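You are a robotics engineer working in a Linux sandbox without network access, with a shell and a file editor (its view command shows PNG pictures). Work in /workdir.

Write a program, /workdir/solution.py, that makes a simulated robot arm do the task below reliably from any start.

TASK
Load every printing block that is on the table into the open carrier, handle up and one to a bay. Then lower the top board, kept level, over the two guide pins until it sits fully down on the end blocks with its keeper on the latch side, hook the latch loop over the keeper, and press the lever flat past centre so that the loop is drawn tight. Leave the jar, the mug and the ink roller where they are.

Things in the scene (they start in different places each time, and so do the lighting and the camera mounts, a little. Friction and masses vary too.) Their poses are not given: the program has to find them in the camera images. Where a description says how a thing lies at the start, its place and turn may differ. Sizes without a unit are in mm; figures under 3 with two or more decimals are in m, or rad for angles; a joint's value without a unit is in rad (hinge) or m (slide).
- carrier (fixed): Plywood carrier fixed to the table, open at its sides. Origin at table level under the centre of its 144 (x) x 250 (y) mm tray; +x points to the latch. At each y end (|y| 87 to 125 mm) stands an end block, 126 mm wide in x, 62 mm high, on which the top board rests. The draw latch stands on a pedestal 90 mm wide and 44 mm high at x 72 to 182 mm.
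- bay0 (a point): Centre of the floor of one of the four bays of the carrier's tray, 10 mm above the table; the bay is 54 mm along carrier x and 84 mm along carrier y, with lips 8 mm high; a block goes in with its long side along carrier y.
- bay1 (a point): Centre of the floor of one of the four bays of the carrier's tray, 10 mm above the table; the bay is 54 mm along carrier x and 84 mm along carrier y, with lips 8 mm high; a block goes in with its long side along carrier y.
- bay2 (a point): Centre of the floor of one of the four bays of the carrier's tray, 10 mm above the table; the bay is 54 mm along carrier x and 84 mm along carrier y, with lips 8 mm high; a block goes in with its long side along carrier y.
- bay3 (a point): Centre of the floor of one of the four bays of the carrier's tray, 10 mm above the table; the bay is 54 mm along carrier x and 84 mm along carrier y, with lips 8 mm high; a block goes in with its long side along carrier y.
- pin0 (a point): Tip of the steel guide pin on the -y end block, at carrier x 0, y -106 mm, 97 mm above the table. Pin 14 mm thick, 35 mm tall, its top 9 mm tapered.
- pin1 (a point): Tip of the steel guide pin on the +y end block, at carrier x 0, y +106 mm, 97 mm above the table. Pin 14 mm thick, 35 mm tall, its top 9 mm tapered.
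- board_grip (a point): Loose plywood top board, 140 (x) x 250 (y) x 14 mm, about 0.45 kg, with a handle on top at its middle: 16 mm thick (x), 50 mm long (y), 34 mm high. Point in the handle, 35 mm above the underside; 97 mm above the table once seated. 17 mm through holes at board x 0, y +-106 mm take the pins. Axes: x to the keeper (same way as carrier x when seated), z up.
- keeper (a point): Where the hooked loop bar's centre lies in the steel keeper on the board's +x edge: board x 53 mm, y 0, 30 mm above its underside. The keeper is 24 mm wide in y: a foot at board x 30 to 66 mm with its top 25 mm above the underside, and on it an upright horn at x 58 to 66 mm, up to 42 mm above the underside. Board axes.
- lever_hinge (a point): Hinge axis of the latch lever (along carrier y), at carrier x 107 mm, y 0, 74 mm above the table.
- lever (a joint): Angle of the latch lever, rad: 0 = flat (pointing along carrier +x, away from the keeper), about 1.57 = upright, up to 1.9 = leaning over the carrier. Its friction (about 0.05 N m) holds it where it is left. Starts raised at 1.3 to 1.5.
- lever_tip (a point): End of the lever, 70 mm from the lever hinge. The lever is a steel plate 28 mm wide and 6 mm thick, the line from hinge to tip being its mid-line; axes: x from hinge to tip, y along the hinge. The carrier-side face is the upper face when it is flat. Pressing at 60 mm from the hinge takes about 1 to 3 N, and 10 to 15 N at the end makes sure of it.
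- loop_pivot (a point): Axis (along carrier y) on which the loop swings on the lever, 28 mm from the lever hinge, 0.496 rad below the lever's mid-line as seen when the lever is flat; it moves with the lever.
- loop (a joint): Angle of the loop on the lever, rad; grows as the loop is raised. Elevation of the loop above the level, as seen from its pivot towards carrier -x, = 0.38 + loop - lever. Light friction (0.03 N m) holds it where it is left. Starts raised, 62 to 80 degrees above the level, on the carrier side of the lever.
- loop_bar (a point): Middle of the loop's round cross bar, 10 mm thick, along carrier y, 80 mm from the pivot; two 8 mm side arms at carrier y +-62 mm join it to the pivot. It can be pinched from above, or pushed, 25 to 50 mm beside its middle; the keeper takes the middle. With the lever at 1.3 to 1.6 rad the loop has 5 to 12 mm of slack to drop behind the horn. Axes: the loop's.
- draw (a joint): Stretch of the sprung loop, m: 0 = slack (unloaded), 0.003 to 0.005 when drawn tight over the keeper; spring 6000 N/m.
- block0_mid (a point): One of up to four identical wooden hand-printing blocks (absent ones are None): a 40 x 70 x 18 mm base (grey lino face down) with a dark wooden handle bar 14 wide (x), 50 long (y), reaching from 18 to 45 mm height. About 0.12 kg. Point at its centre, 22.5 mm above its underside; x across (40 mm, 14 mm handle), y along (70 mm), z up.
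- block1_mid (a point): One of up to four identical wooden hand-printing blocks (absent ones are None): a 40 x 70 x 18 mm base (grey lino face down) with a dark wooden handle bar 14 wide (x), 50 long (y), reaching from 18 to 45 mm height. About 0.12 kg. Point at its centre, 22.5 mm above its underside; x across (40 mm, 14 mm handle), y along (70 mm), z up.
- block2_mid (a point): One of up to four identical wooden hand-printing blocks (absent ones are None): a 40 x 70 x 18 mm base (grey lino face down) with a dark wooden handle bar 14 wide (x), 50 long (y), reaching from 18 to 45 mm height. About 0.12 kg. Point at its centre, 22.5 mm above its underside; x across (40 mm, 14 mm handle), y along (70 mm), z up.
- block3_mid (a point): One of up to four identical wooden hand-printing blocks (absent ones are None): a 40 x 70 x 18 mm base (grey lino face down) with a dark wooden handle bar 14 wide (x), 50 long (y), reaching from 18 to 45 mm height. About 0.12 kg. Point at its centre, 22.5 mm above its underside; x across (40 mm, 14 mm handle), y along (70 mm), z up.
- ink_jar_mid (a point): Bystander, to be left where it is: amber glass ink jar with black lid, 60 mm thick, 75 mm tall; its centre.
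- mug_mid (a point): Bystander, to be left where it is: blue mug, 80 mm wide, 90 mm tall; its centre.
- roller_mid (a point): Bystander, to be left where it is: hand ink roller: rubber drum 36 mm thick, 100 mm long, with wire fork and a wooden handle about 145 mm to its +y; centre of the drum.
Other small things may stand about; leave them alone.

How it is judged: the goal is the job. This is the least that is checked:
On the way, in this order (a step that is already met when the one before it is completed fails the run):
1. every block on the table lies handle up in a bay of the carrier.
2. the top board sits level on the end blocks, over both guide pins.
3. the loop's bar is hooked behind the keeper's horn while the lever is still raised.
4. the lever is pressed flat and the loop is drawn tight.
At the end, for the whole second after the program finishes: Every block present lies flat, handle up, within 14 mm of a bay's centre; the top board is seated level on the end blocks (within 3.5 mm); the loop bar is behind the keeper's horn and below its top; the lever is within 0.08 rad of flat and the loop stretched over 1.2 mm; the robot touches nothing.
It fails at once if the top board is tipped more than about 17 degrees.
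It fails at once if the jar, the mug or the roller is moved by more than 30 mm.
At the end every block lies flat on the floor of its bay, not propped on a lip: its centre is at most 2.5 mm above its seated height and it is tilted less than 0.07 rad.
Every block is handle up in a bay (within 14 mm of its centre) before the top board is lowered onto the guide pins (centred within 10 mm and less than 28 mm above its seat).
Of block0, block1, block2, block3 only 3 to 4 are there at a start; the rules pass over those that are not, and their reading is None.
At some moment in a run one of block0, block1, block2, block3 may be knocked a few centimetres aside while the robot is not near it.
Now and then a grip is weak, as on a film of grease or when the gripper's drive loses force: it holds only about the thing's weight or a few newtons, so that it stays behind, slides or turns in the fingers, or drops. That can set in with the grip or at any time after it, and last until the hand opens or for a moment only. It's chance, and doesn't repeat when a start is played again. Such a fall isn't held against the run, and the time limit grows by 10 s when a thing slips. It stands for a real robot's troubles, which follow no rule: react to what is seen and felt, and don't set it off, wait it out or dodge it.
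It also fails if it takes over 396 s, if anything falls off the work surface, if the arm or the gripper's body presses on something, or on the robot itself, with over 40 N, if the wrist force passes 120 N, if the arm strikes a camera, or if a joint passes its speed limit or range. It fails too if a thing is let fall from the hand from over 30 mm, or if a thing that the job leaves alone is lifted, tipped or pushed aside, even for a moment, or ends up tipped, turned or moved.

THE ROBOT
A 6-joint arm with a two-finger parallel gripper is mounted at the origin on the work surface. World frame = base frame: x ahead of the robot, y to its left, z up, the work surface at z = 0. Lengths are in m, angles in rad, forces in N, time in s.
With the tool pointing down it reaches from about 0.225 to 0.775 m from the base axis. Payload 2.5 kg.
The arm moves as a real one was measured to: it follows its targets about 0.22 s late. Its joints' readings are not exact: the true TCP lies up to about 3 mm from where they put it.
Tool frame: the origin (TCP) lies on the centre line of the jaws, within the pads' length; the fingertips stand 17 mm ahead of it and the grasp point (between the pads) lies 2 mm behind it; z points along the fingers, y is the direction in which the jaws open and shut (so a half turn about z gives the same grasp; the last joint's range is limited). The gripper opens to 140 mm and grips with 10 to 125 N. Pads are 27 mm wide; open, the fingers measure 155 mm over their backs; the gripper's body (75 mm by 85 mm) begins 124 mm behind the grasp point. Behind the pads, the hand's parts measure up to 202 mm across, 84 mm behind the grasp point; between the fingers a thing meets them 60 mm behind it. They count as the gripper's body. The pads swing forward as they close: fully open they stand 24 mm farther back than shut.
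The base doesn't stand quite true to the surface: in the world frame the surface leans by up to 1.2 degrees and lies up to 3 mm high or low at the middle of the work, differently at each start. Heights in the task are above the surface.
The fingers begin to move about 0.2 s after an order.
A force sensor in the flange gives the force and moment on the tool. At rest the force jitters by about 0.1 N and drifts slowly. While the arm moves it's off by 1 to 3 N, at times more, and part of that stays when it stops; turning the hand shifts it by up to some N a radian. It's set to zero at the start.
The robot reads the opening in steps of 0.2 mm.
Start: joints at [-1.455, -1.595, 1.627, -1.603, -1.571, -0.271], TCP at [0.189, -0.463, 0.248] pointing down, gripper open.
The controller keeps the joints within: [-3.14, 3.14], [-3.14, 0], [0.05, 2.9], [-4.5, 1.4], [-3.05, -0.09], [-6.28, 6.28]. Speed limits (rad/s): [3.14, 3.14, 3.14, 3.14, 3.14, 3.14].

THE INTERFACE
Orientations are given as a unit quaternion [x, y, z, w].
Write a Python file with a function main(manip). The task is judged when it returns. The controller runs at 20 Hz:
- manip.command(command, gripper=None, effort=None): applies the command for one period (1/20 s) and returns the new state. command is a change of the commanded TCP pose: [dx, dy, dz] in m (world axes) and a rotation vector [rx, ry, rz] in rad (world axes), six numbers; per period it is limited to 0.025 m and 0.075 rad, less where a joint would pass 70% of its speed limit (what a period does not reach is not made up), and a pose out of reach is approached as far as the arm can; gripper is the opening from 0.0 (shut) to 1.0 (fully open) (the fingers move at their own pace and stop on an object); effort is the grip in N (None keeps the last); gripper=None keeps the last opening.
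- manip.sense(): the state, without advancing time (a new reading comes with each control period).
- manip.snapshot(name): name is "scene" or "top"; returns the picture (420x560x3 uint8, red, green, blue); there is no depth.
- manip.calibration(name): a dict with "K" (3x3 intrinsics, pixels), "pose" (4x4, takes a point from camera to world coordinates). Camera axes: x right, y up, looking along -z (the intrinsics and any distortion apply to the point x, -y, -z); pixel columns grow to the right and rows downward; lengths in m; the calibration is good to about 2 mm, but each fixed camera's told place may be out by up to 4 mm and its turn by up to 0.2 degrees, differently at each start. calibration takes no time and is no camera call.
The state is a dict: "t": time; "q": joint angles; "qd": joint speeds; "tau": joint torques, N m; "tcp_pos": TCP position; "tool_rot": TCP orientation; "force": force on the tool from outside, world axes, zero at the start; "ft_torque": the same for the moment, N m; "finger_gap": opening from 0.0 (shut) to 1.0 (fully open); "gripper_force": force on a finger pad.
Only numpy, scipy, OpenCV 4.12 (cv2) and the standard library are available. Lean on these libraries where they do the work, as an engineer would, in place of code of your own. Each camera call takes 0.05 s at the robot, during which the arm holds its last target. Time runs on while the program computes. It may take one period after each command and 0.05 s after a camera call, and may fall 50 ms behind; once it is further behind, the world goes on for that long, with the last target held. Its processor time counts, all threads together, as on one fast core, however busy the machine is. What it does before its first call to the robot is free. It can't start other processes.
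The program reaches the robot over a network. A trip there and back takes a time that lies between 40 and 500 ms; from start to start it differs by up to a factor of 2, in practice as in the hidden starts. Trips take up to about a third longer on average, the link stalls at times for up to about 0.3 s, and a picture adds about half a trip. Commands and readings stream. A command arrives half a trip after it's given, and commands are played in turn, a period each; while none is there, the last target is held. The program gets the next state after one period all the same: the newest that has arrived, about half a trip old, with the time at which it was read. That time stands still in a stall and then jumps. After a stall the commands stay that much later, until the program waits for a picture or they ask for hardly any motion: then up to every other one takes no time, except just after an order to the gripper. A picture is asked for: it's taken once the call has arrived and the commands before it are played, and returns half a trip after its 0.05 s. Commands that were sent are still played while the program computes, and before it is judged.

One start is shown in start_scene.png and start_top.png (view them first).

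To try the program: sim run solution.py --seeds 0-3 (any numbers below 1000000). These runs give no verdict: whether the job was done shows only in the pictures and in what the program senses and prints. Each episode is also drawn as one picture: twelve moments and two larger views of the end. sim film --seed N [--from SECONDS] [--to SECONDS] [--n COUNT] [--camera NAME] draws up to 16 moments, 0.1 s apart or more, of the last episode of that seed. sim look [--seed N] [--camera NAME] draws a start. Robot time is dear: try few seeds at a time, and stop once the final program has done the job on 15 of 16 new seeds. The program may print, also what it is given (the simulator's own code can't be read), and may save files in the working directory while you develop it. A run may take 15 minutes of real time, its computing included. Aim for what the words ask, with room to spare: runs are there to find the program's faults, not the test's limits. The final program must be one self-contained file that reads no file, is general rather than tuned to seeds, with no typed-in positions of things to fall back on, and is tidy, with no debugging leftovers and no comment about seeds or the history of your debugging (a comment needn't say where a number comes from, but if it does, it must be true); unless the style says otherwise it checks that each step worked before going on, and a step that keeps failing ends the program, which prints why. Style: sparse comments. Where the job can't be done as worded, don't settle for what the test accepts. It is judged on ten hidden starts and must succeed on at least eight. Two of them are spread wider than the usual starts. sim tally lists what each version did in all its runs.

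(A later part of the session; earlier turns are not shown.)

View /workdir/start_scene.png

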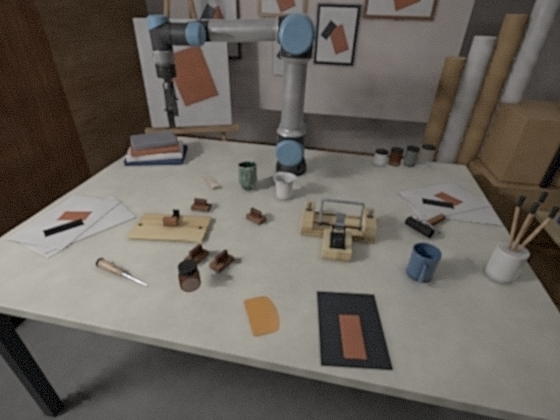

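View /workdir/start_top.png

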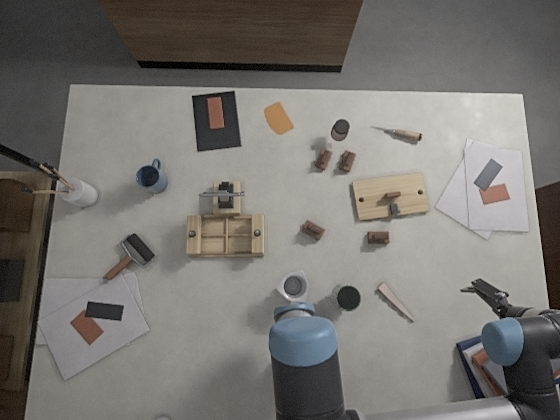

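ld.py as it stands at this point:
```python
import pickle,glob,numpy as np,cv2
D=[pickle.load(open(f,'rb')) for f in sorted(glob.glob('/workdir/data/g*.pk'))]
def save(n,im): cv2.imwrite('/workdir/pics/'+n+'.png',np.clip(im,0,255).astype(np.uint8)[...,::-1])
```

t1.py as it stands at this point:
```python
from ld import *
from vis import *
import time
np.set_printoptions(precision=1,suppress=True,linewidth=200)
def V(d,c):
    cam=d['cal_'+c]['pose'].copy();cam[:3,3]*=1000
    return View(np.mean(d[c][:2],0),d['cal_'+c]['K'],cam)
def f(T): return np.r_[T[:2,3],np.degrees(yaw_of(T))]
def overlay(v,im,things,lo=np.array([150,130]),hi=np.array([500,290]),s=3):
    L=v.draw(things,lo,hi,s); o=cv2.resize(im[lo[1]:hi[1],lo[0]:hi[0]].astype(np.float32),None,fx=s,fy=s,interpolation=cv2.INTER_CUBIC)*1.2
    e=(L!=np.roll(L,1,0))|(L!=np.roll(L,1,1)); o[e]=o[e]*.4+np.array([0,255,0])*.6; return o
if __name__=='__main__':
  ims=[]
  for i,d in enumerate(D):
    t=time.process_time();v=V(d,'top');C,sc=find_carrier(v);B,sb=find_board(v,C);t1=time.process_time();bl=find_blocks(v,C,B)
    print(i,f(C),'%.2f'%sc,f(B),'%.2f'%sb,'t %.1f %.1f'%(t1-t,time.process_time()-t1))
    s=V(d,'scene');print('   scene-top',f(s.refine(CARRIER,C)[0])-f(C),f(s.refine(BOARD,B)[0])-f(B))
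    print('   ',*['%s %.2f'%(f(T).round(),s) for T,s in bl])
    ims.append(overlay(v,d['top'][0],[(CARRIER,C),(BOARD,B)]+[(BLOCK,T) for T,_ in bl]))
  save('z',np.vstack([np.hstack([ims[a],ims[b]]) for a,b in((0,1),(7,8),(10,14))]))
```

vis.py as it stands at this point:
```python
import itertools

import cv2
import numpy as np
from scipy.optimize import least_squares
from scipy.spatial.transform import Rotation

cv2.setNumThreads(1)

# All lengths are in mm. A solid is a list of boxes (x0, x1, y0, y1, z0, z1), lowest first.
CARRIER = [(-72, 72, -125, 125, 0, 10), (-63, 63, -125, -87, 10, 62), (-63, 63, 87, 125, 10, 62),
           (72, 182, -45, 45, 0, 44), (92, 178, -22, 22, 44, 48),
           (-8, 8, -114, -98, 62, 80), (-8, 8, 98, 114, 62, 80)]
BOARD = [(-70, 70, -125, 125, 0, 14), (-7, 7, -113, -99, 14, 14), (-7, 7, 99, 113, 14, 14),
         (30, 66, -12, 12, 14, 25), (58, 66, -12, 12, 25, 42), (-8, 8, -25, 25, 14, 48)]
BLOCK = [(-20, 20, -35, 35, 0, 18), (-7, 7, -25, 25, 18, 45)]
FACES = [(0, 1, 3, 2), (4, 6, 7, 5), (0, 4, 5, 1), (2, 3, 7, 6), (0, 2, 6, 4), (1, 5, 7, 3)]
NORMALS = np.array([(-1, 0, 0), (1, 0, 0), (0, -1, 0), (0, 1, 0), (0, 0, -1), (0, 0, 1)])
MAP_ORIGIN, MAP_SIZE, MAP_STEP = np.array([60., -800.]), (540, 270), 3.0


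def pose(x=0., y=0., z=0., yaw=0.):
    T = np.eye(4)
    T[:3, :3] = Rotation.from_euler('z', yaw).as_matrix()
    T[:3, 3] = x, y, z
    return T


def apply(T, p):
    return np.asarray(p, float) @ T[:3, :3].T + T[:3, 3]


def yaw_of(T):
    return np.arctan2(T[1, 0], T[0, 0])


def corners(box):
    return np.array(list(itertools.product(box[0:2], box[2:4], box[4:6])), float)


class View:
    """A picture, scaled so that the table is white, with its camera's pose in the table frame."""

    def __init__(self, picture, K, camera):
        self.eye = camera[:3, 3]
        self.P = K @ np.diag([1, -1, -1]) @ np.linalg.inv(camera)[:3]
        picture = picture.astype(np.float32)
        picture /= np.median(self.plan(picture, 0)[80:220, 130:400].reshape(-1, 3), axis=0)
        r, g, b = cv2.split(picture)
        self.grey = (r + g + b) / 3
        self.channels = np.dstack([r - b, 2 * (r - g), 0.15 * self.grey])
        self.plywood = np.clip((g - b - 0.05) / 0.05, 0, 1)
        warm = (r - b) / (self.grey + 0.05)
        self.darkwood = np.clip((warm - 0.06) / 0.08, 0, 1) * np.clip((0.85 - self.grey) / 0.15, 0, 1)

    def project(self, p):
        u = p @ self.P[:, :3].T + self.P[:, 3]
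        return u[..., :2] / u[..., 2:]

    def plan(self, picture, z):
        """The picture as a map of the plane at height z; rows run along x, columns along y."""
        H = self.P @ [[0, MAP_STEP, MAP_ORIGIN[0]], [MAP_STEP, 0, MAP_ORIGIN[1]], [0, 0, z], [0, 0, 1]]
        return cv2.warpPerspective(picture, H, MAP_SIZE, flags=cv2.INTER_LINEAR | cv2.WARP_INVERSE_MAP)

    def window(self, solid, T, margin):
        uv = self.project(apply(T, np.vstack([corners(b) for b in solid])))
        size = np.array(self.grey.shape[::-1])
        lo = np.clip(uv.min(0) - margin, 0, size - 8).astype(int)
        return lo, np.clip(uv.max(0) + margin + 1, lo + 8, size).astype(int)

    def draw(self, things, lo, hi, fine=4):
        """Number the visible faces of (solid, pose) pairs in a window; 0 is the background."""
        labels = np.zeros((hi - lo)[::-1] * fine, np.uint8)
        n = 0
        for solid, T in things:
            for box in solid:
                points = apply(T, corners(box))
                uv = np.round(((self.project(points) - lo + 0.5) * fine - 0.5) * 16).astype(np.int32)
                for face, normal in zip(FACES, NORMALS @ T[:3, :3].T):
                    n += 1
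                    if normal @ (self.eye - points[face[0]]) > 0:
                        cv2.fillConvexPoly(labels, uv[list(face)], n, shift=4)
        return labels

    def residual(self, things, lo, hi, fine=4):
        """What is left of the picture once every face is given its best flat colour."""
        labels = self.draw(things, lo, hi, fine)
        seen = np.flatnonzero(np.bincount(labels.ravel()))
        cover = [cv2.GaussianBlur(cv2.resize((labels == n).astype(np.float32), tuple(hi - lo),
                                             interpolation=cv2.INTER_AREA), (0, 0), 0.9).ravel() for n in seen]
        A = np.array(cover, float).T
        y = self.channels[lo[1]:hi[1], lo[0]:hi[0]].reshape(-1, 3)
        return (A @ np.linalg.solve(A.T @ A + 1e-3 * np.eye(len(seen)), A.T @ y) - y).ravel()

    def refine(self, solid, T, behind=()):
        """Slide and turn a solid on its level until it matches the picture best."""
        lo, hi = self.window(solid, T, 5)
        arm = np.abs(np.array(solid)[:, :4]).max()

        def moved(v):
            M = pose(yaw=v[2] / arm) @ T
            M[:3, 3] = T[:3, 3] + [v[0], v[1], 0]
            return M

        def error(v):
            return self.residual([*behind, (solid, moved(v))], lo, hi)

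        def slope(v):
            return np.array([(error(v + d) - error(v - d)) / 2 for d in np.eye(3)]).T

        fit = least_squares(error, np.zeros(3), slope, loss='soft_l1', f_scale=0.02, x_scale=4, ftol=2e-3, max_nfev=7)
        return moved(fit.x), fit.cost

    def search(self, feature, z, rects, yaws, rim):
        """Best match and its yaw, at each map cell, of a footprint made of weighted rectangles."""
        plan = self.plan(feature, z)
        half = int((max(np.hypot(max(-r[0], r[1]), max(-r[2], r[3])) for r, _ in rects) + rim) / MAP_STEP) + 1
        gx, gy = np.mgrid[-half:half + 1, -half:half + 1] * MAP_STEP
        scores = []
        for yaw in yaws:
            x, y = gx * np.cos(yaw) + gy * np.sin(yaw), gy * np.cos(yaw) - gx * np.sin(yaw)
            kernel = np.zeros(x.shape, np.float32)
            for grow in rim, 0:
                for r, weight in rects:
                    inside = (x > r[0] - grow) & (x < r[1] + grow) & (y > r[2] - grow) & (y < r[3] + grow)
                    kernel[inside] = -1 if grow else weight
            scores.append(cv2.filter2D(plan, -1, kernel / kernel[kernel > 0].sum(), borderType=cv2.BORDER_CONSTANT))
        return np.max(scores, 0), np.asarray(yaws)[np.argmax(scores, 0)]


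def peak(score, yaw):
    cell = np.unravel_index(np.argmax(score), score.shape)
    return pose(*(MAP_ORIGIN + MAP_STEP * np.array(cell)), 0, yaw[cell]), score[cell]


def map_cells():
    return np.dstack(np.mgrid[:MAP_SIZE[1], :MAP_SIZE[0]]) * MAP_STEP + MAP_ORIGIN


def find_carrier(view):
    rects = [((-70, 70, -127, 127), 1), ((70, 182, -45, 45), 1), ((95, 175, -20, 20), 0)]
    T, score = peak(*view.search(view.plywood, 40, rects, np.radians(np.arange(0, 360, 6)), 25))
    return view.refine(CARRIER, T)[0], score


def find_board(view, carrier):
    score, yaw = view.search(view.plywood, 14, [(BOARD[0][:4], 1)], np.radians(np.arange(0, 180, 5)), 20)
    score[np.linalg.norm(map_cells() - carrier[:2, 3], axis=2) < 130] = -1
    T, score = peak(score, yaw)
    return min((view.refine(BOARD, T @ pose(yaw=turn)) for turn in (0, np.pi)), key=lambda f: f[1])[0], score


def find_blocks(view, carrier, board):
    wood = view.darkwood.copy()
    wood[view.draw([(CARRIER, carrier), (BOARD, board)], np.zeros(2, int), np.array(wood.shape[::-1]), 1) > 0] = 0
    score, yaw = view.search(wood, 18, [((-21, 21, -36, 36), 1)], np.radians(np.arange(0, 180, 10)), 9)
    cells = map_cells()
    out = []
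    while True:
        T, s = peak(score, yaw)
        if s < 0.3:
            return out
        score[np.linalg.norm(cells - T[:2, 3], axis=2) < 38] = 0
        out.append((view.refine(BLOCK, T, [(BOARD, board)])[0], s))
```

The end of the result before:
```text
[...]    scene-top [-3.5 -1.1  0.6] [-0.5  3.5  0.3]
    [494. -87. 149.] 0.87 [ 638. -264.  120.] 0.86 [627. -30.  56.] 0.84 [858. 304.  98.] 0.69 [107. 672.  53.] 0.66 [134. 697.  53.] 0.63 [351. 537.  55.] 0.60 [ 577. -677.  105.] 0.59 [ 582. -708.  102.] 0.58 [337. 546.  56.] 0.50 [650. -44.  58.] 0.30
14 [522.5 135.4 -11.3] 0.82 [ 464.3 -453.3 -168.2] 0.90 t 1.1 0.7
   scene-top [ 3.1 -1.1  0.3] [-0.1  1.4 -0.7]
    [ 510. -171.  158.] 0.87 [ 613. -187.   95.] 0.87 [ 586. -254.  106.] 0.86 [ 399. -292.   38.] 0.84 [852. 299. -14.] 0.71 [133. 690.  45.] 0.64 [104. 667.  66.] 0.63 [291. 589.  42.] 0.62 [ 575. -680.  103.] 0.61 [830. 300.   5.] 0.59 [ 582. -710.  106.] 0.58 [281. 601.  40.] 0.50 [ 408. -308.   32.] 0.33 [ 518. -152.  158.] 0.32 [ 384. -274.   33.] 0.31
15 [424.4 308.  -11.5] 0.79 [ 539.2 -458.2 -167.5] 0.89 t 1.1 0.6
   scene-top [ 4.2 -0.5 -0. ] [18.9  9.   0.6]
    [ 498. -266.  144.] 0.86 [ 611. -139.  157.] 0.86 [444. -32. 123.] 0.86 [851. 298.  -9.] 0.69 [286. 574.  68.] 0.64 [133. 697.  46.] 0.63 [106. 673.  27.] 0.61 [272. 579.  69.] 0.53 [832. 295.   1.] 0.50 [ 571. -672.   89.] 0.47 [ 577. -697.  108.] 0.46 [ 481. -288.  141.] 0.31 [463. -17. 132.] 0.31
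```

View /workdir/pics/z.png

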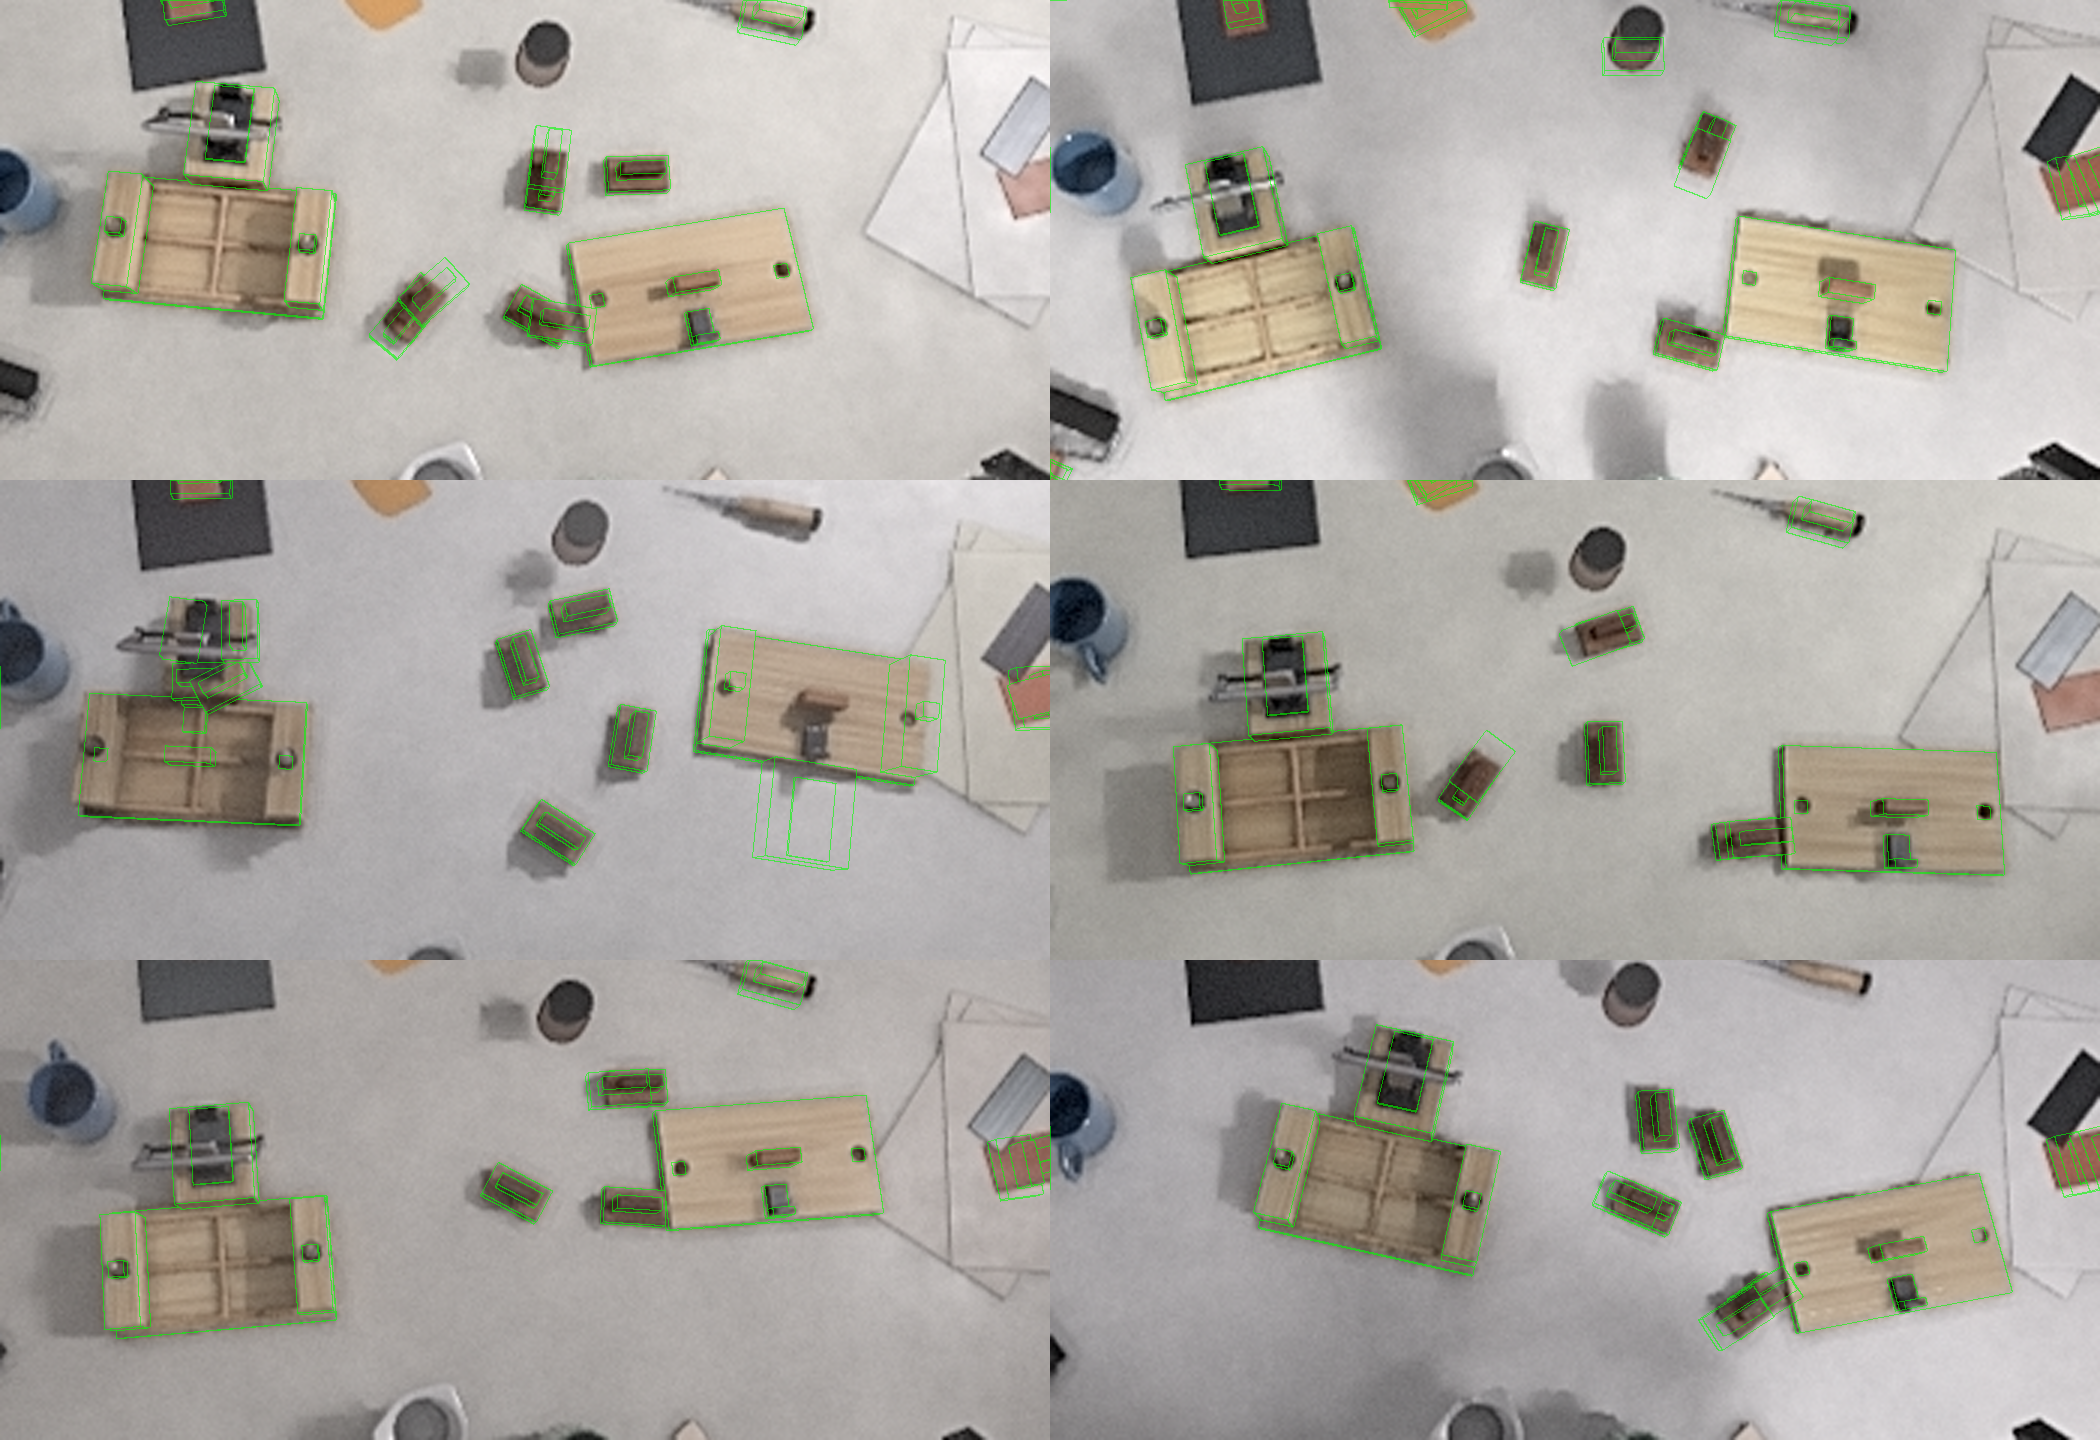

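```bash
cd /workdir; sed -i 's|self.plywood = np.clip((g - b - 0.05) / 0.05, 0, 1)|self.plywood = np.clip(((g - b) / (self.grey + 0.1) - 0.04) / 0.04, 0, 1)|' vis.py
cat vis.py > e1.py; cat >> e1.py <<'E'
import pickle
TOOL=np.array([[0,1,0,0],[1,0,0,0],[0,0,-1,17],[0,0,0,1.]])
def main(m):
    log=[];pics={}
    cal=m.calibration('top');cam=cal['pose'].copy();cam[:3,3]*=1000
    v=View(m.snapshot('top'),cal['K'],cam);C,_=find_carrier(v)
    s=m.sense();st={'p':s['tcp_pos']*1000,'R':Rotation.from_quat(s['tool_rot']),'s':s,'tag':''}
    def step(p=None,R=None,g=None,e=None):
        p=st['p'] if p is None else p;R=st['R'] if R is None else R
        s=m.command(np.r_[(p-st['p'])/1000,(R*st['R'].inv()).as_rotvec()],g,e);st.update(p=p,R=R,s=s);log.append((st['tag'],p.copy(),s));return s
    def move(T,v=250,g=None):
        T=T@TOOL;p0,R0=st['p'],st['R'];rv=(Rotation.from_matrix(T[:3,:3])*R0.inv()).as_rotvec()
        n=int(20*1.57*max(np.linalg.norm(T[:3,3]-p0)/v,np.linalg.norm(rv)/1.2,.3))+1
        for k in range(1,n+1):
            u=(1-np.cos(np.pi*k/n))/2;step(p0+u*(T[:3,3]-p0),Rotation.from_rotvec(u*rv)*R0,g)
    def wait(t,g=None,e=None):
        for k in range(int(t*20)):step(g=g,e=e)
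    def touch(d,v):
        f0=st['s']['force']
        for k in range(300):
            s=step(st['p']+np.array(d)*v/20)
            if abs((s['force']-f0)@d)>5:break
    def snap(n): pics[n]={c:m.snapshot(c) for c in('top','scene')}
    st['tag']='go';move(pose(450,-200,220,yaw_of(C)),g=0);move(C@pose(-40,-106,150));move(C@pose(-40,-106,75));wait(1.5)
    st['tag']='touch';touch(np.array([0,0,-1]),4);st['tag']='hold';wait(1.5);snap('a')
    st['tag']='up';move(C@pose(-40,-106,115));move(C@pose(0,-106,115),g=.35);wait(1);move(C@pose(0,-106,68),60);wait(1.2)
    st['tag']='pinch';wait(3,0,10);st['tag']='open';wait(1.5,.35);move(C@pose(5,-106,68));wait(1)
    st['tag']='pinch2';wait(3,0,10);st['tag']='open2';wait(1.5,.35);move(C@pose(-5,-106,68));wait(1)
    st['tag']='pinch3';wait(3,0,10);st['tag']='open3';wait(1.5,.35);move(C@pose(0,-106,200));move(C@pose(0,0,200));wait(.5);snap('b')
    pickle.dump((log,pics,C,cal,m.calibration('scene')),open('/workdir/data/e1.pk','wb'))
E
sim run e1.py --seeds 1; cat > p1.py <<'E'
import pickle,numpy as np
from ld import save
np.set_printoptions(precision=1,suppress=True,linewidth=200)
log,pics,C,*_=pickle.load(open('data/e1.pk','rb'))
import itertools
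for tag,g in itertools.groupby(log,lambda l:l[0]):
    g=list(g);print(tag)
    sel={'go':g[::12],'touch':g[-12:],'hold':g[:20:2],'up':g[::15]}.get(tag,g[:36:3]+g[-1:] if 'pinch' in tag else g[:20:4]+g[-1:])
    for _,p,s in sel: print('  %.2f'%s['t'],p,s['tcp_pos']*1000-p,s['force'],'%.1f %.1f'%(s['finger_gap']*140,s['gripper_force']))
save('z',np.vstack([np.hstack([p['top'],p['scene']]) for p in pics.values()]))
E
python3 p1.py
```

View /workdir/pics/z.png

```text
seed 1: ran (41.24 s, 0.54 s of it while the program computed)
  peaks (forces smoothed over 0.04 s; joint_speed as a share of its limit): {'wrist_N': 64.22, 'joint_speed': 0.27}
seed 1 drawn, picture: /workdir/pics/film_17_1.png
1 run
go
  0.99 [ 188.7 -463.   248.2] [-0.1 -0.1  0. ] [-0.  -0.1 -0.4] 140.0 0.0
  1.57 [ 206.1 -445.4  247.4] [-17.4 -17.5   0.7] [ 0.  -0.  -0.2] 140.0 0.0
  2.20 [ 249.5 -401.8  245.6] [-45.6 -45.9   1.9] [ 1.4  0.9 -0.8] 0.2 0.0
  2.83 [ 308.8 -342.1  243. ] [-63.  -63.8   2.7] [2.1 3.5 0.2] 0.0 0.0
  3.42 [ 370.5 -280.   240.4] [-68.2 -69.2   3. ] [3.  7.8 0.5] 0.0 0.0
  4.00 [ 420.5 -229.6  238.3] [-58.1 -59.    2.5] [-0.9 11.1 -0.8] 0.0 0.0
  4.58 [ 447.4 -202.7  237.1] [-34.1 -34.6   1.5] [-4.  11.   0.8] 0.0 0.0
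  5.22 [ 449.6 -180.7  233.4] [ -4.4 -24.2   3.8] [-6.  11.6  0.1] 0.0 0.0
  5.70 [447.4 -72.9 213.3] [   2.4 -121.5   22.6] [-6.7 10.  -0. ] 0.0 0.0
  6.40 [444.4  70.2 186.5] [   4.1 -164.1   30.7] [-6.5 11.4  0.6] 0.0 0.0
  7.03 [442.5 164.8 168.9] [   3.3 -110.1   20.6] [-6.3 10.8 -0.5] 0.0 0.0
  7.58 [442.3 174.7 107.5] [  0.9 -24.3  64.1] [-6.6 10.8  0.2] 0.0 0.0
  8.23 [442.3 174.7  92. ] [ 0.7 -0.1 34.9] [-6.8 11.8 -0.5] 0.0 0.0
  8.79 [442.3 174.7  92. ] [-0.  -0.   0.4] [-6.5 11.4  0.3] 0.0 0.0
touch
  12.00 [442.3 174.7  81. ] [ 0.  -0.   2.8] [-6.  10.1 -0.1] 0.0 0.0
  12.05 [442.3 174.7  80.8] [ 0.  -0.   2.8] [-6.3 10.3  0.3] 0.0 0.0
  12.10 [442.3 174.7  80.6] [-0.  -0.   2.8] [-6.1 10.6  0.1] 0.0 0.0
  12.15 [442.3 174.7  80.4] [ 0.  -0.   2.8] [-6.3 10.6  0.1] 0.0 0.0
  12.20 [442.3 174.7  80.2] [-0.  -0.   2.8] [-6.2 10.8  0. ] 0.0 0.0
  12.25 [442.3 174.7  80. ] [-0.   0.   2.8] [-6.1 10.8  0.3] 0.0 0.0
  12.30 [442.3 174.7  79.8] [-0.  -0.   2.8] [-6.3 10.9  0.7] 0.0 0.0
  12.34 [442.3 174.7  79.6] [-0.  -0.   2.8] [-6.2 10.5  0.3] 0.0 0.0
  12.39 [442.3 174.7  79.4] [0.  0.  2.8] [-6.1 10.4  0.3] 0.0 0.0
  12.44 [442.3 174.7  79.2] [-0.   0.   2.8] [-6.3 10.5  0.8] 0.0 0.0
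  12.49 [442.3 174.7  79. ] [-0.  -0.   2.8] [-6.5 10.8  1. ] 0.0 0.0
  12.57 [442.3 174.7  78.8] [0.1 0.  2.9] [-8.7 10.4  7.4] 0.0 3.2
hold
  12.62 [442.3 174.7  78.8] [0.1 0.  2.8] [-10.1  10.3  10.9] 0.0 4.9
  12.69 [442.3 174.7  78.8] [0.1 0.  2.8] [-12.8  10.2  16.6] 0.0 7.6
  12.79 [442.3 174.7  78.8] [0.2 0.  2.7] [-16.1   9.6  23.4] 0.0 11.1
  12.93 [442.3 174.7  78.8] [0.2 0.  2.6] [-21.    8.8  34. ] 0.0 16.5
  13.02 [442.3 174.7  78.8] [0.3 0.  2.6] [-23.9   7.8  40.7] 0.0 19.8
  13.11 [442.3 174.7  78.8] [0.3 0.  2.5] [-27.4   7.6  48.2] 0.0 23.4
  13.22 [442.3 174.7  78.8] [0.3 0.  2.5] [-30.3   6.7  55. ] 0.0 26.8
  13.32 [442.3 174.7  78.8] [0.3 0.  2.4] [-31.9   6.8  57.6] 0.0 28.1
  13.42 [442.3 174.7  78.8] [0.4 0.1 2.4] [-32.4   6.6  58.6] 0.0 28.6
  13.52 [442.3 174.7  78.8] [0.4 0.  2.4] [-32.7   6.8  59.2] 0.0 28.8
up
  15.49 [442.3 174.7  80.1] [0.4 0.  1.1] [-32.7   6.5  59.3] 0.0 29.0
  16.24 [468.  179.8 132. ] [-25.6  -5.1 -36.8] [-6.6 12.  -0.8] 0.0 0.0
  17.01 [481.5 182.5 132. ] [-5.9 -1.2 -0. ] [-6.3 10.7  0.2] 49.0 0.0
  17.73 [481.5 182.5 125.6] [-0.  -0.   6.4] [-6.8 11.3  0. ] 49.0 0.0
  18.52 [481.5 182.5  87.9] [ 0.1  0.  32.8] [-6.7 11.2  1. ] 49.0 0.0
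  19.26 [481.5 182.5  85. ] [-0.  -0.   2.5] [-6.1 10.4  0.1] 49.0 0.0
pinch
  19.85 [481.5 182.5  85. ] [-0.  0.  0.] [-6.3 10.6  0.2] 49.0 0.0
  20.12 [481.5 182.5  85. ] [-0. -0. -0.] [-6.4 10.6  0.2] 49.0 0.0
  20.26 [481.5 182.5  85. ] [-0. -0.  0.] [-6.5 10.6  0.2] 49.0 0.0
  20.43 [481.5 182.5  85. ] [ 0. -0.  0.] [-6.1 10.6  0. ] 49.0 0.0
  20.58 [481.5 182.5  85. ] [-0. -0. -0.] [-6.5 10.5  0.1] 30.8 0.0
  20.71 [481.5 182.5  85. ] [1.6 0.3 0.3] [ 13.1  14.8 -12.8] 18.3 9.9
  20.88 [481.5 182.5  85. ] [1.6 0.3 0.3] [ 12.7  14.7 -12.4] 18.0 9.9
  21.01 [481.5 182.5  85. ] [1.6 0.3 0.3] [ 12.6  14.7 -12.3] 18.0 9.9
  21.14 [481.5 182.5  85. ] [1.6 0.3 0.3] [ 12.7  14.6 -12.1] 18.0 9.9
  21.28 [481.5 182.5  85. ] [1.7 0.3 0.3] [ 12.8  14.7 -12.1] 18.0 9.9
  21.38 [481.5 182.5  85. ] [1.6 0.3 0.3] [ 12.7  14.6 -12.3] 18.0 9.9
  21.57 [481.5 182.5  85. ] [1.6 0.3 0.3] [ 12.6  14.6 -12.2] 18.0 9.9
  22.88 [481.5 182.5  85. ] [1.6 0.3 0.3] [ 12.7  14.9 -12.1] 18.0 9.9
open
  22.93 [481.5 182.5  85. ] [1.6 0.3 0.3] [ 12.9  14.8 -12.2] 18.0 9.9
  23.14 [481.5 182.5  85. ] [1.6 0.3 0.3] [ 12.7  14.9 -11.9] 18.0 9.9
  23.35 [481.5 182.5  85. ] [1.6 0.3 0.3] [ 12.7  14.7 -12. ] 18.0 9.9
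  23.55 [481.5 182.5  85. ] [0.6 0.1 0. ] [-6.9 10.8  0.2] 25.9 0.0
  23.78 [481.5 182.5  85. ] [-0.  0. -0.] [-6.1 11.3  0.1] 49.0 0.0
  25.88 [486.4 183.5  85. ] [-0. -0. -0.] [-6.3 11.4  0. ] 49.0 0.0
pinch2
  25.88 [486.4 183.5  85. ] [-0. -0. -0.] [-6.3 11.4  0. ] 49.0 0.0
  26.00 [486.4 183.5  85. ] [-0. -0.  0.] [-6.4 11.2 -0. ] 49.0 0.0
  26.21 [486.4 183.5  85. ] [-0.  0. -0.] [-6.1 11.2 -0.1] 49.0 0.0
  26.30 [486.4 183.5  85. ] [-0. -0.  0.] [-6.4 11.1 -0. ] 49.0 0.0
  26.54 [486.4 183.5  85. ] [ 0. -0.  0.] [-6.4 11.3 -0.2] 48.0 0.0
  26.71 [486.4 183.5  85. ] [-0.2 -0.   0. ] [-11.3  10.2   4. ] 13.2 14.2
  26.80 [486.4 183.5  85. ] [-0.2 -0.   0.1] [-9.9 10.3  4.2] 13.2 14.3
  27.02 [486.4 183.5  85. ] [-0.2 -0.   0.1] [-9.8 10.6  4.1] 13.2 14.3
  27.18 [486.4 183.5  85. ] [-0.2 -0.   0.1] [-9.8 10.4  4. ] 13.2 14.3
  27.32 [486.4 183.5  85. ] [-0.2 -0.   0.1] [-9.6 10.4  4.1] 13.2 14.3
  27.48 [486.4 183.5  85. ] [-0.2 -0.   0. ] [-9.6 10.5  4.1] 13.2 14.3
  27.58 [486.4 183.5  85. ] [-0.2 -0.   0.1] [-9.8 10.5  4.1] 13.2 14.3
  28.91 [486.4 183.5  85. ] [-0.2 -0.   0.1] [-9.7 10.3  4.1] 13.2 14.3
open2
  28.93 [486.4 183.5  85. ] [-0.2 -0.   0.1] [-9.7 10.4  4.1] 13.2 14.3
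  29.18 [486.4 183.5  85. ] [-0.2 -0.   0.1] [-9.7 10.6  4.2] 13.2 14.3
  29.37 [486.4 183.5  85. ] [-0.2 -0.   0.1] [-9.8 10.7  4. ] 13.2 14.3
  29.52 [486.4 183.5  85. ] [-0.2 -0.   0.1] [-9.6 10.4  4.1] 13.2 14.3
  29.76 [486.4 183.5  85. ] [-0.  0.  0.] [-6.3 10.9 -0.3] 49.0 0.0
  31.91 [476.6 181.5  85. ] [0. 0. 0.] [-6.5 11.3  0. ] 49.0 0.0
pinch3
  31.96 [476.6 181.5  85. ] [0. 0. 0.] [-6.6 11.1  0.1] 49.0 0.0
  32.10 [476.6 181.5  85. ] [0. 0. 0.] [-6.7 11.  -0.3] 49.0 0.0
  32.21 [476.6 181.5  85. ] [-0.  0. -0.] [-6.5 11.1  0.1] 49.0 0.0
  32.41 [476.6 181.5  85. ] [-0.  0. -0.] [-6.7 11.2  0.1] 49.0 0.0
  32.58 [476.6 181.5  85. ] [-0.  0. -0.] [-6.8 11.2  0.3] 49.0 0.0
  32.65 [476.6 181.5  85. ] [-0.  0. -0.] [-6.6 11.   0. ] 39.1 0.0
  32.80 [476.6 181.5  85. ] [1.7 0.3 0.4] [ 13.2  15.6 -12. ] 27.9 10.3
  33.03 [476.6 181.5  85. ] [1.8 0.3 0.4] [ 13.3  15.4 -12.1] 27.7 10.2
  33.17 [476.6 181.5  85. ] [1.8 0.3 0.4] [ 13.2  15.5 -11.8] 27.7 10.2
  33.33 [476.6 181.5  85. ] [1.8 0.3 0.4] [ 13.2  15.7 -11.8] 27.7 10.2
  33.48 [476.6 181.5  85. ] [1.8 0.3 0.4] [ 13.2  15.3 -12. ] 27.7 10.2
  33.61 [476.6 181.5  85. ] [1.8 0.3 0.4] [ 12.9  15.5 -11.7] 27.7 10.2
  34.92 [476.6 181.5  85. ] [1.8 0.3 0.4] [ 13.1  15.4 -11.8] 27.7 10.2
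open3
  34.97 [476.6 181.5  85. ] [1.8 0.3 0.4] [ 13.2  15.4 -11.8] 27.7 10.2
  35.17 [476.6 181.5  85. ] [1.8 0.3 0.4] [ 13.4  15.6 -11.9] 27.7 10.2
  35.31 [476.6 181.5  85. ] [1.8 0.3 0.4] [ 13.1  15.6 -11.9] 27.7 10.2
  35.57 [476.6 181.5  85. ] [ 0.2  0.  -0.1] [-7.2 10.9 -0.2] 41.8 0.0
  35.76 [476.6 181.5  85. ] [-0.  0. -0.] [-6.5 10.9 -0. ] 49.0 0.0
  38.48 [460.8 286.5 217. ] [  5.3 -23.9   0. ] [-6.4 11.9  0.5] 49.0 0.0
```

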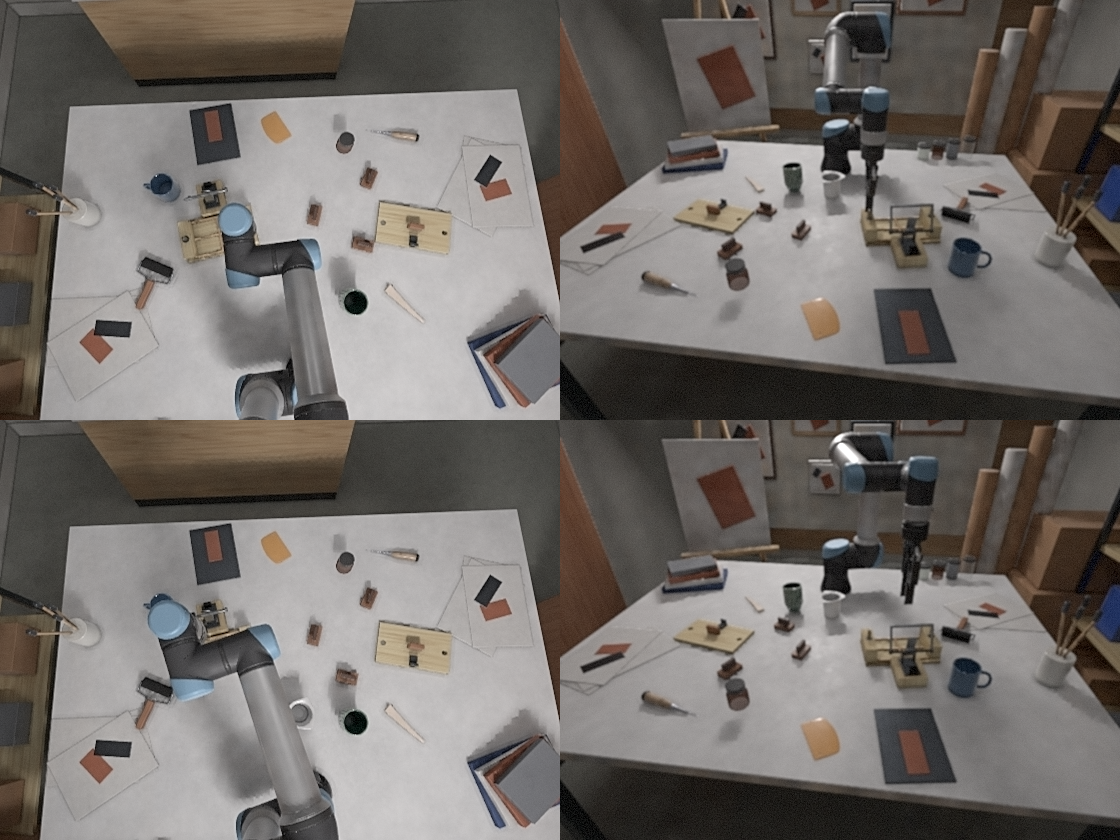

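```bash
cd /workdir; cat > t2.py <<'E'
from t1 import *
np.set_printoptions(precision=2)
for i,d in enumerate(D):
    v=V(d,'top');C,sc=find_carrier(v);B,sb=find_board(v,C);bl=find_blocks(v,C,B)
    def col(S,T):
        m=v.draw([(S,T)],np.zeros(2,int),np.array([560,420]),1)>0
        m=cv2.erode(m.astype(np.uint8),np.ones((3,3)))>0
        return np.median(v.channels[m],0)/[1,2,.15]
    print(i,'%.2f %.2f'%(sc,sb),'ply',col(CARRIER,C),col(BOARD,B))
    print('    ',*['%.2f%s'%(s,col(BLOCK,T)) for T,s in bl[:9] if np.hypot(*T[:2,3])<800])
E
OMP_NUM_THREADS=1 OPENBLAS_NUM_THREADS=1 python3 t2.py
```

```text
0 0.87 0.90 ply [0.2  0.09 0.77] [0.21 0.09 0.91]
     0.90[0.16 0.11 0.43] 0.88[0.17 0.11 0.42] 0.84[0.17 0.11 0.47] 0.80[0.16 0.11 0.46] 0.72[0.2  0.13 0.58] 0.64[0.27 0.21 0.5 ] 0.62[0.29 0.22 0.52] 0.58[0.2  0.12 0.58]
1 0.91 0.92 ply [0.2  0.06 0.83] [0.21 0.06 0.95]
     0.89[0.14 0.09 0.41] 0.87[0.16 0.11 0.55] 0.86[0.15 0.11 0.54] 0.64[0.34 0.25 0.57] 0.63[0.19 0.13 0.66] 0.62[0.34 0.26 0.58]
2 0.89 0.91 ply [0.23 0.09 0.76] [0.22 0.08 0.87]
     0.86[0.14 0.09 0.37] 0.86[0.17 0.11 0.43] 0.85[0.15 0.09 0.42] 0.85[0.14 0.09 0.35] 0.75[0.2  0.12 0.59] 0.67[0.2  0.11 0.58] 0.65[0.32 0.24 0.5 ]
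3 0.89 0.92 ply [0.21 0.1  0.76] [0.19 0.09 0.81]
     0.89[0.15 0.1  0.44] 0.87[0.14 0.1  0.45] 0.85[0.14 0.09 0.44] 0.67[0.17 0.11 0.58] 0.64[0.3  0.22 0.55] 0.61[0.3  0.23 0.55]
4 0.90 0.93 ply [0.2  0.09 0.69] [0.26 0.12 1.11]
     0.88[0.16 0.1  0.4 ] 0.87[0.15 0.1  0.39] 0.85[0.14 0.09 0.37] 0.68[0.15 0.1  0.54] 0.64[0.36 0.27 0.61] 0.62[0.39 0.29 0.63] 0.59[0.15 0.1  0.52]
5 0.89 0.90 ply [0.21 0.07 0.76] [0.21 0.06 0.84]
     0.88[0.15 0.09 0.45] 0.86[0.15 0.1  0.44] 0.86[0.16 0.1  0.45] 0.84[0.14 0.09 0.42] 0.64[0.29 0.22 0.5 ] 0.64[0.19 0.11 0.62] 0.62[0.29 0.22 0.5 ]
6 0.90 0.91 ply [0.21 0.11 0.74] [0.21 0.1  0.95]
     0.88[0.13 0.09 0.39] 0.88[0.15 0.1  0.46] 0.87[0.14 0.09 0.38] 0.87[0.15 0.11 0.41] 0.66[0.32 0.24 0.53] 0.62[0.15 0.09 0.51] 0.62[0.34 0.26 0.54] 0.51[0.14 0.09 0.51]
7 0.86 0.89 ply [0.17 0.08 0.62] [0.2  0.09 0.91]
     0.87[0.11 0.07 0.55] 0.87[0.11 0.07 0.53] 0.86[0.1  0.07 0.52] 0.84[0.12 0.07 0.52] 0.71[0.19 0.1  0.54] 0.65[0.18 0.1  0.54] 0.64[0.33 0.25 0.49] 0.62[0.31 0.24 0.48]
8 0.89 0.89 ply [0.17 0.08 0.63] [0.18 0.08 0.87]
     0.90[0.16 0.11 0.45] 0.85[0.15 0.11 0.4 ] 0.85[0.13 0.09 0.41] 0.83[0.14 0.1  0.46] 0.71[0.16 0.1  0.54] 0.66[0.29 0.21 0.48] 0.66[0.17 0.11 0.54] 0.64[0.3  0.22 0.49]
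9 0.87 0.88 ply [0.17 0.06 0.8 ] [0.19 0.07 1.11]
     0.88[0.15 0.1  0.46] 0.88[0.16 0.11 0.48] 0.87[0.16 0.11 0.5 ] 0.82[0.14 0.1  0.45] 0.64[0.14 0.09 0.54] 0.62[0.25 0.2  0.48] 0.62[0.23 0.19 0.45]
10 0.88 0.88 ply [0.17 0.08 0.77] [0.2  0.09 0.98]
     0.85[0.13 0.09 0.49] 0.84[0.15 0.11 0.51] 0.83[0.15 0.1  0.49] 0.68[0.17 0.11 0.6 ] 0.65[0.29 0.22 0.49] 0.64[0.3  0.23 0.51] 0.59[0.17 0.11 0.6 ]
11 0.89 0.91 ply [0.19 0.08 0.73] [0.17 0.06 0.9 ]
     0.87[0.16 0.1  0.44] 0.87[0.17 0.11 0.44] 0.83[0.15 0.1  0.4 ] 0.82[0.14 0.09 0.42] 0.68[0.19 0.12 0.56] 0.64[0.24 0.18 0.38] 0.63[0.23 0.18 0.38]
12 0.88 0.92 ply [0.19 0.08 0.73] [0.25 0.1  1.08]
     0.88[0.16 0.11 0.55] 0.88[0.19 0.13 0.57] 0.87[0.16 0.11 0.47] 0.87[0.14 0.1  0.39] 0.61[0.32 0.25 0.62] 0.60[0.35 0.27 0.65] 0.58[0.21 0.14 0.69]
13 0.91 0.90 ply [0.2  0.1  0.78] [0.22 0.11 1.  ]
     0.87[0.13 0.09 0.54] 0.86[0.12 0.08 0.53] 0.84[0.13 0.09 0.57] 0.66[0.22 0.17 0.42] 0.63[0.2  0.16 0.39] 0.60[0.14 0.09 0.59]
14 0.92 0.91 ply [0.19 0.07 0.71] [0.23 0.09 1.  ]
     0.87[0.16 0.11 0.48] 0.87[0.13 0.09 0.45] 0.86[0.14 0.09 0.4 ] 0.84[0.14 0.09 0.55] 0.64[0.26 0.2  0.39] 0.63[0.28 0.21 0.42] 0.62[0.13 0.08 0.43]
15 0.90 0.92 ply [0.18 0.07 0.73] [0.22 0.09 0.95]
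     0.86[0.11 0.07 0.49] 0.86[0.11 0.07 0.54] 0.86[0.1  0.06 0.48] 0.64[0.13 0.08 0.57] 0.63[0.31 0.25 0.65] 0.61[0.33 0.26 0.67] 0.53[0.13 0.08 0.58]
```

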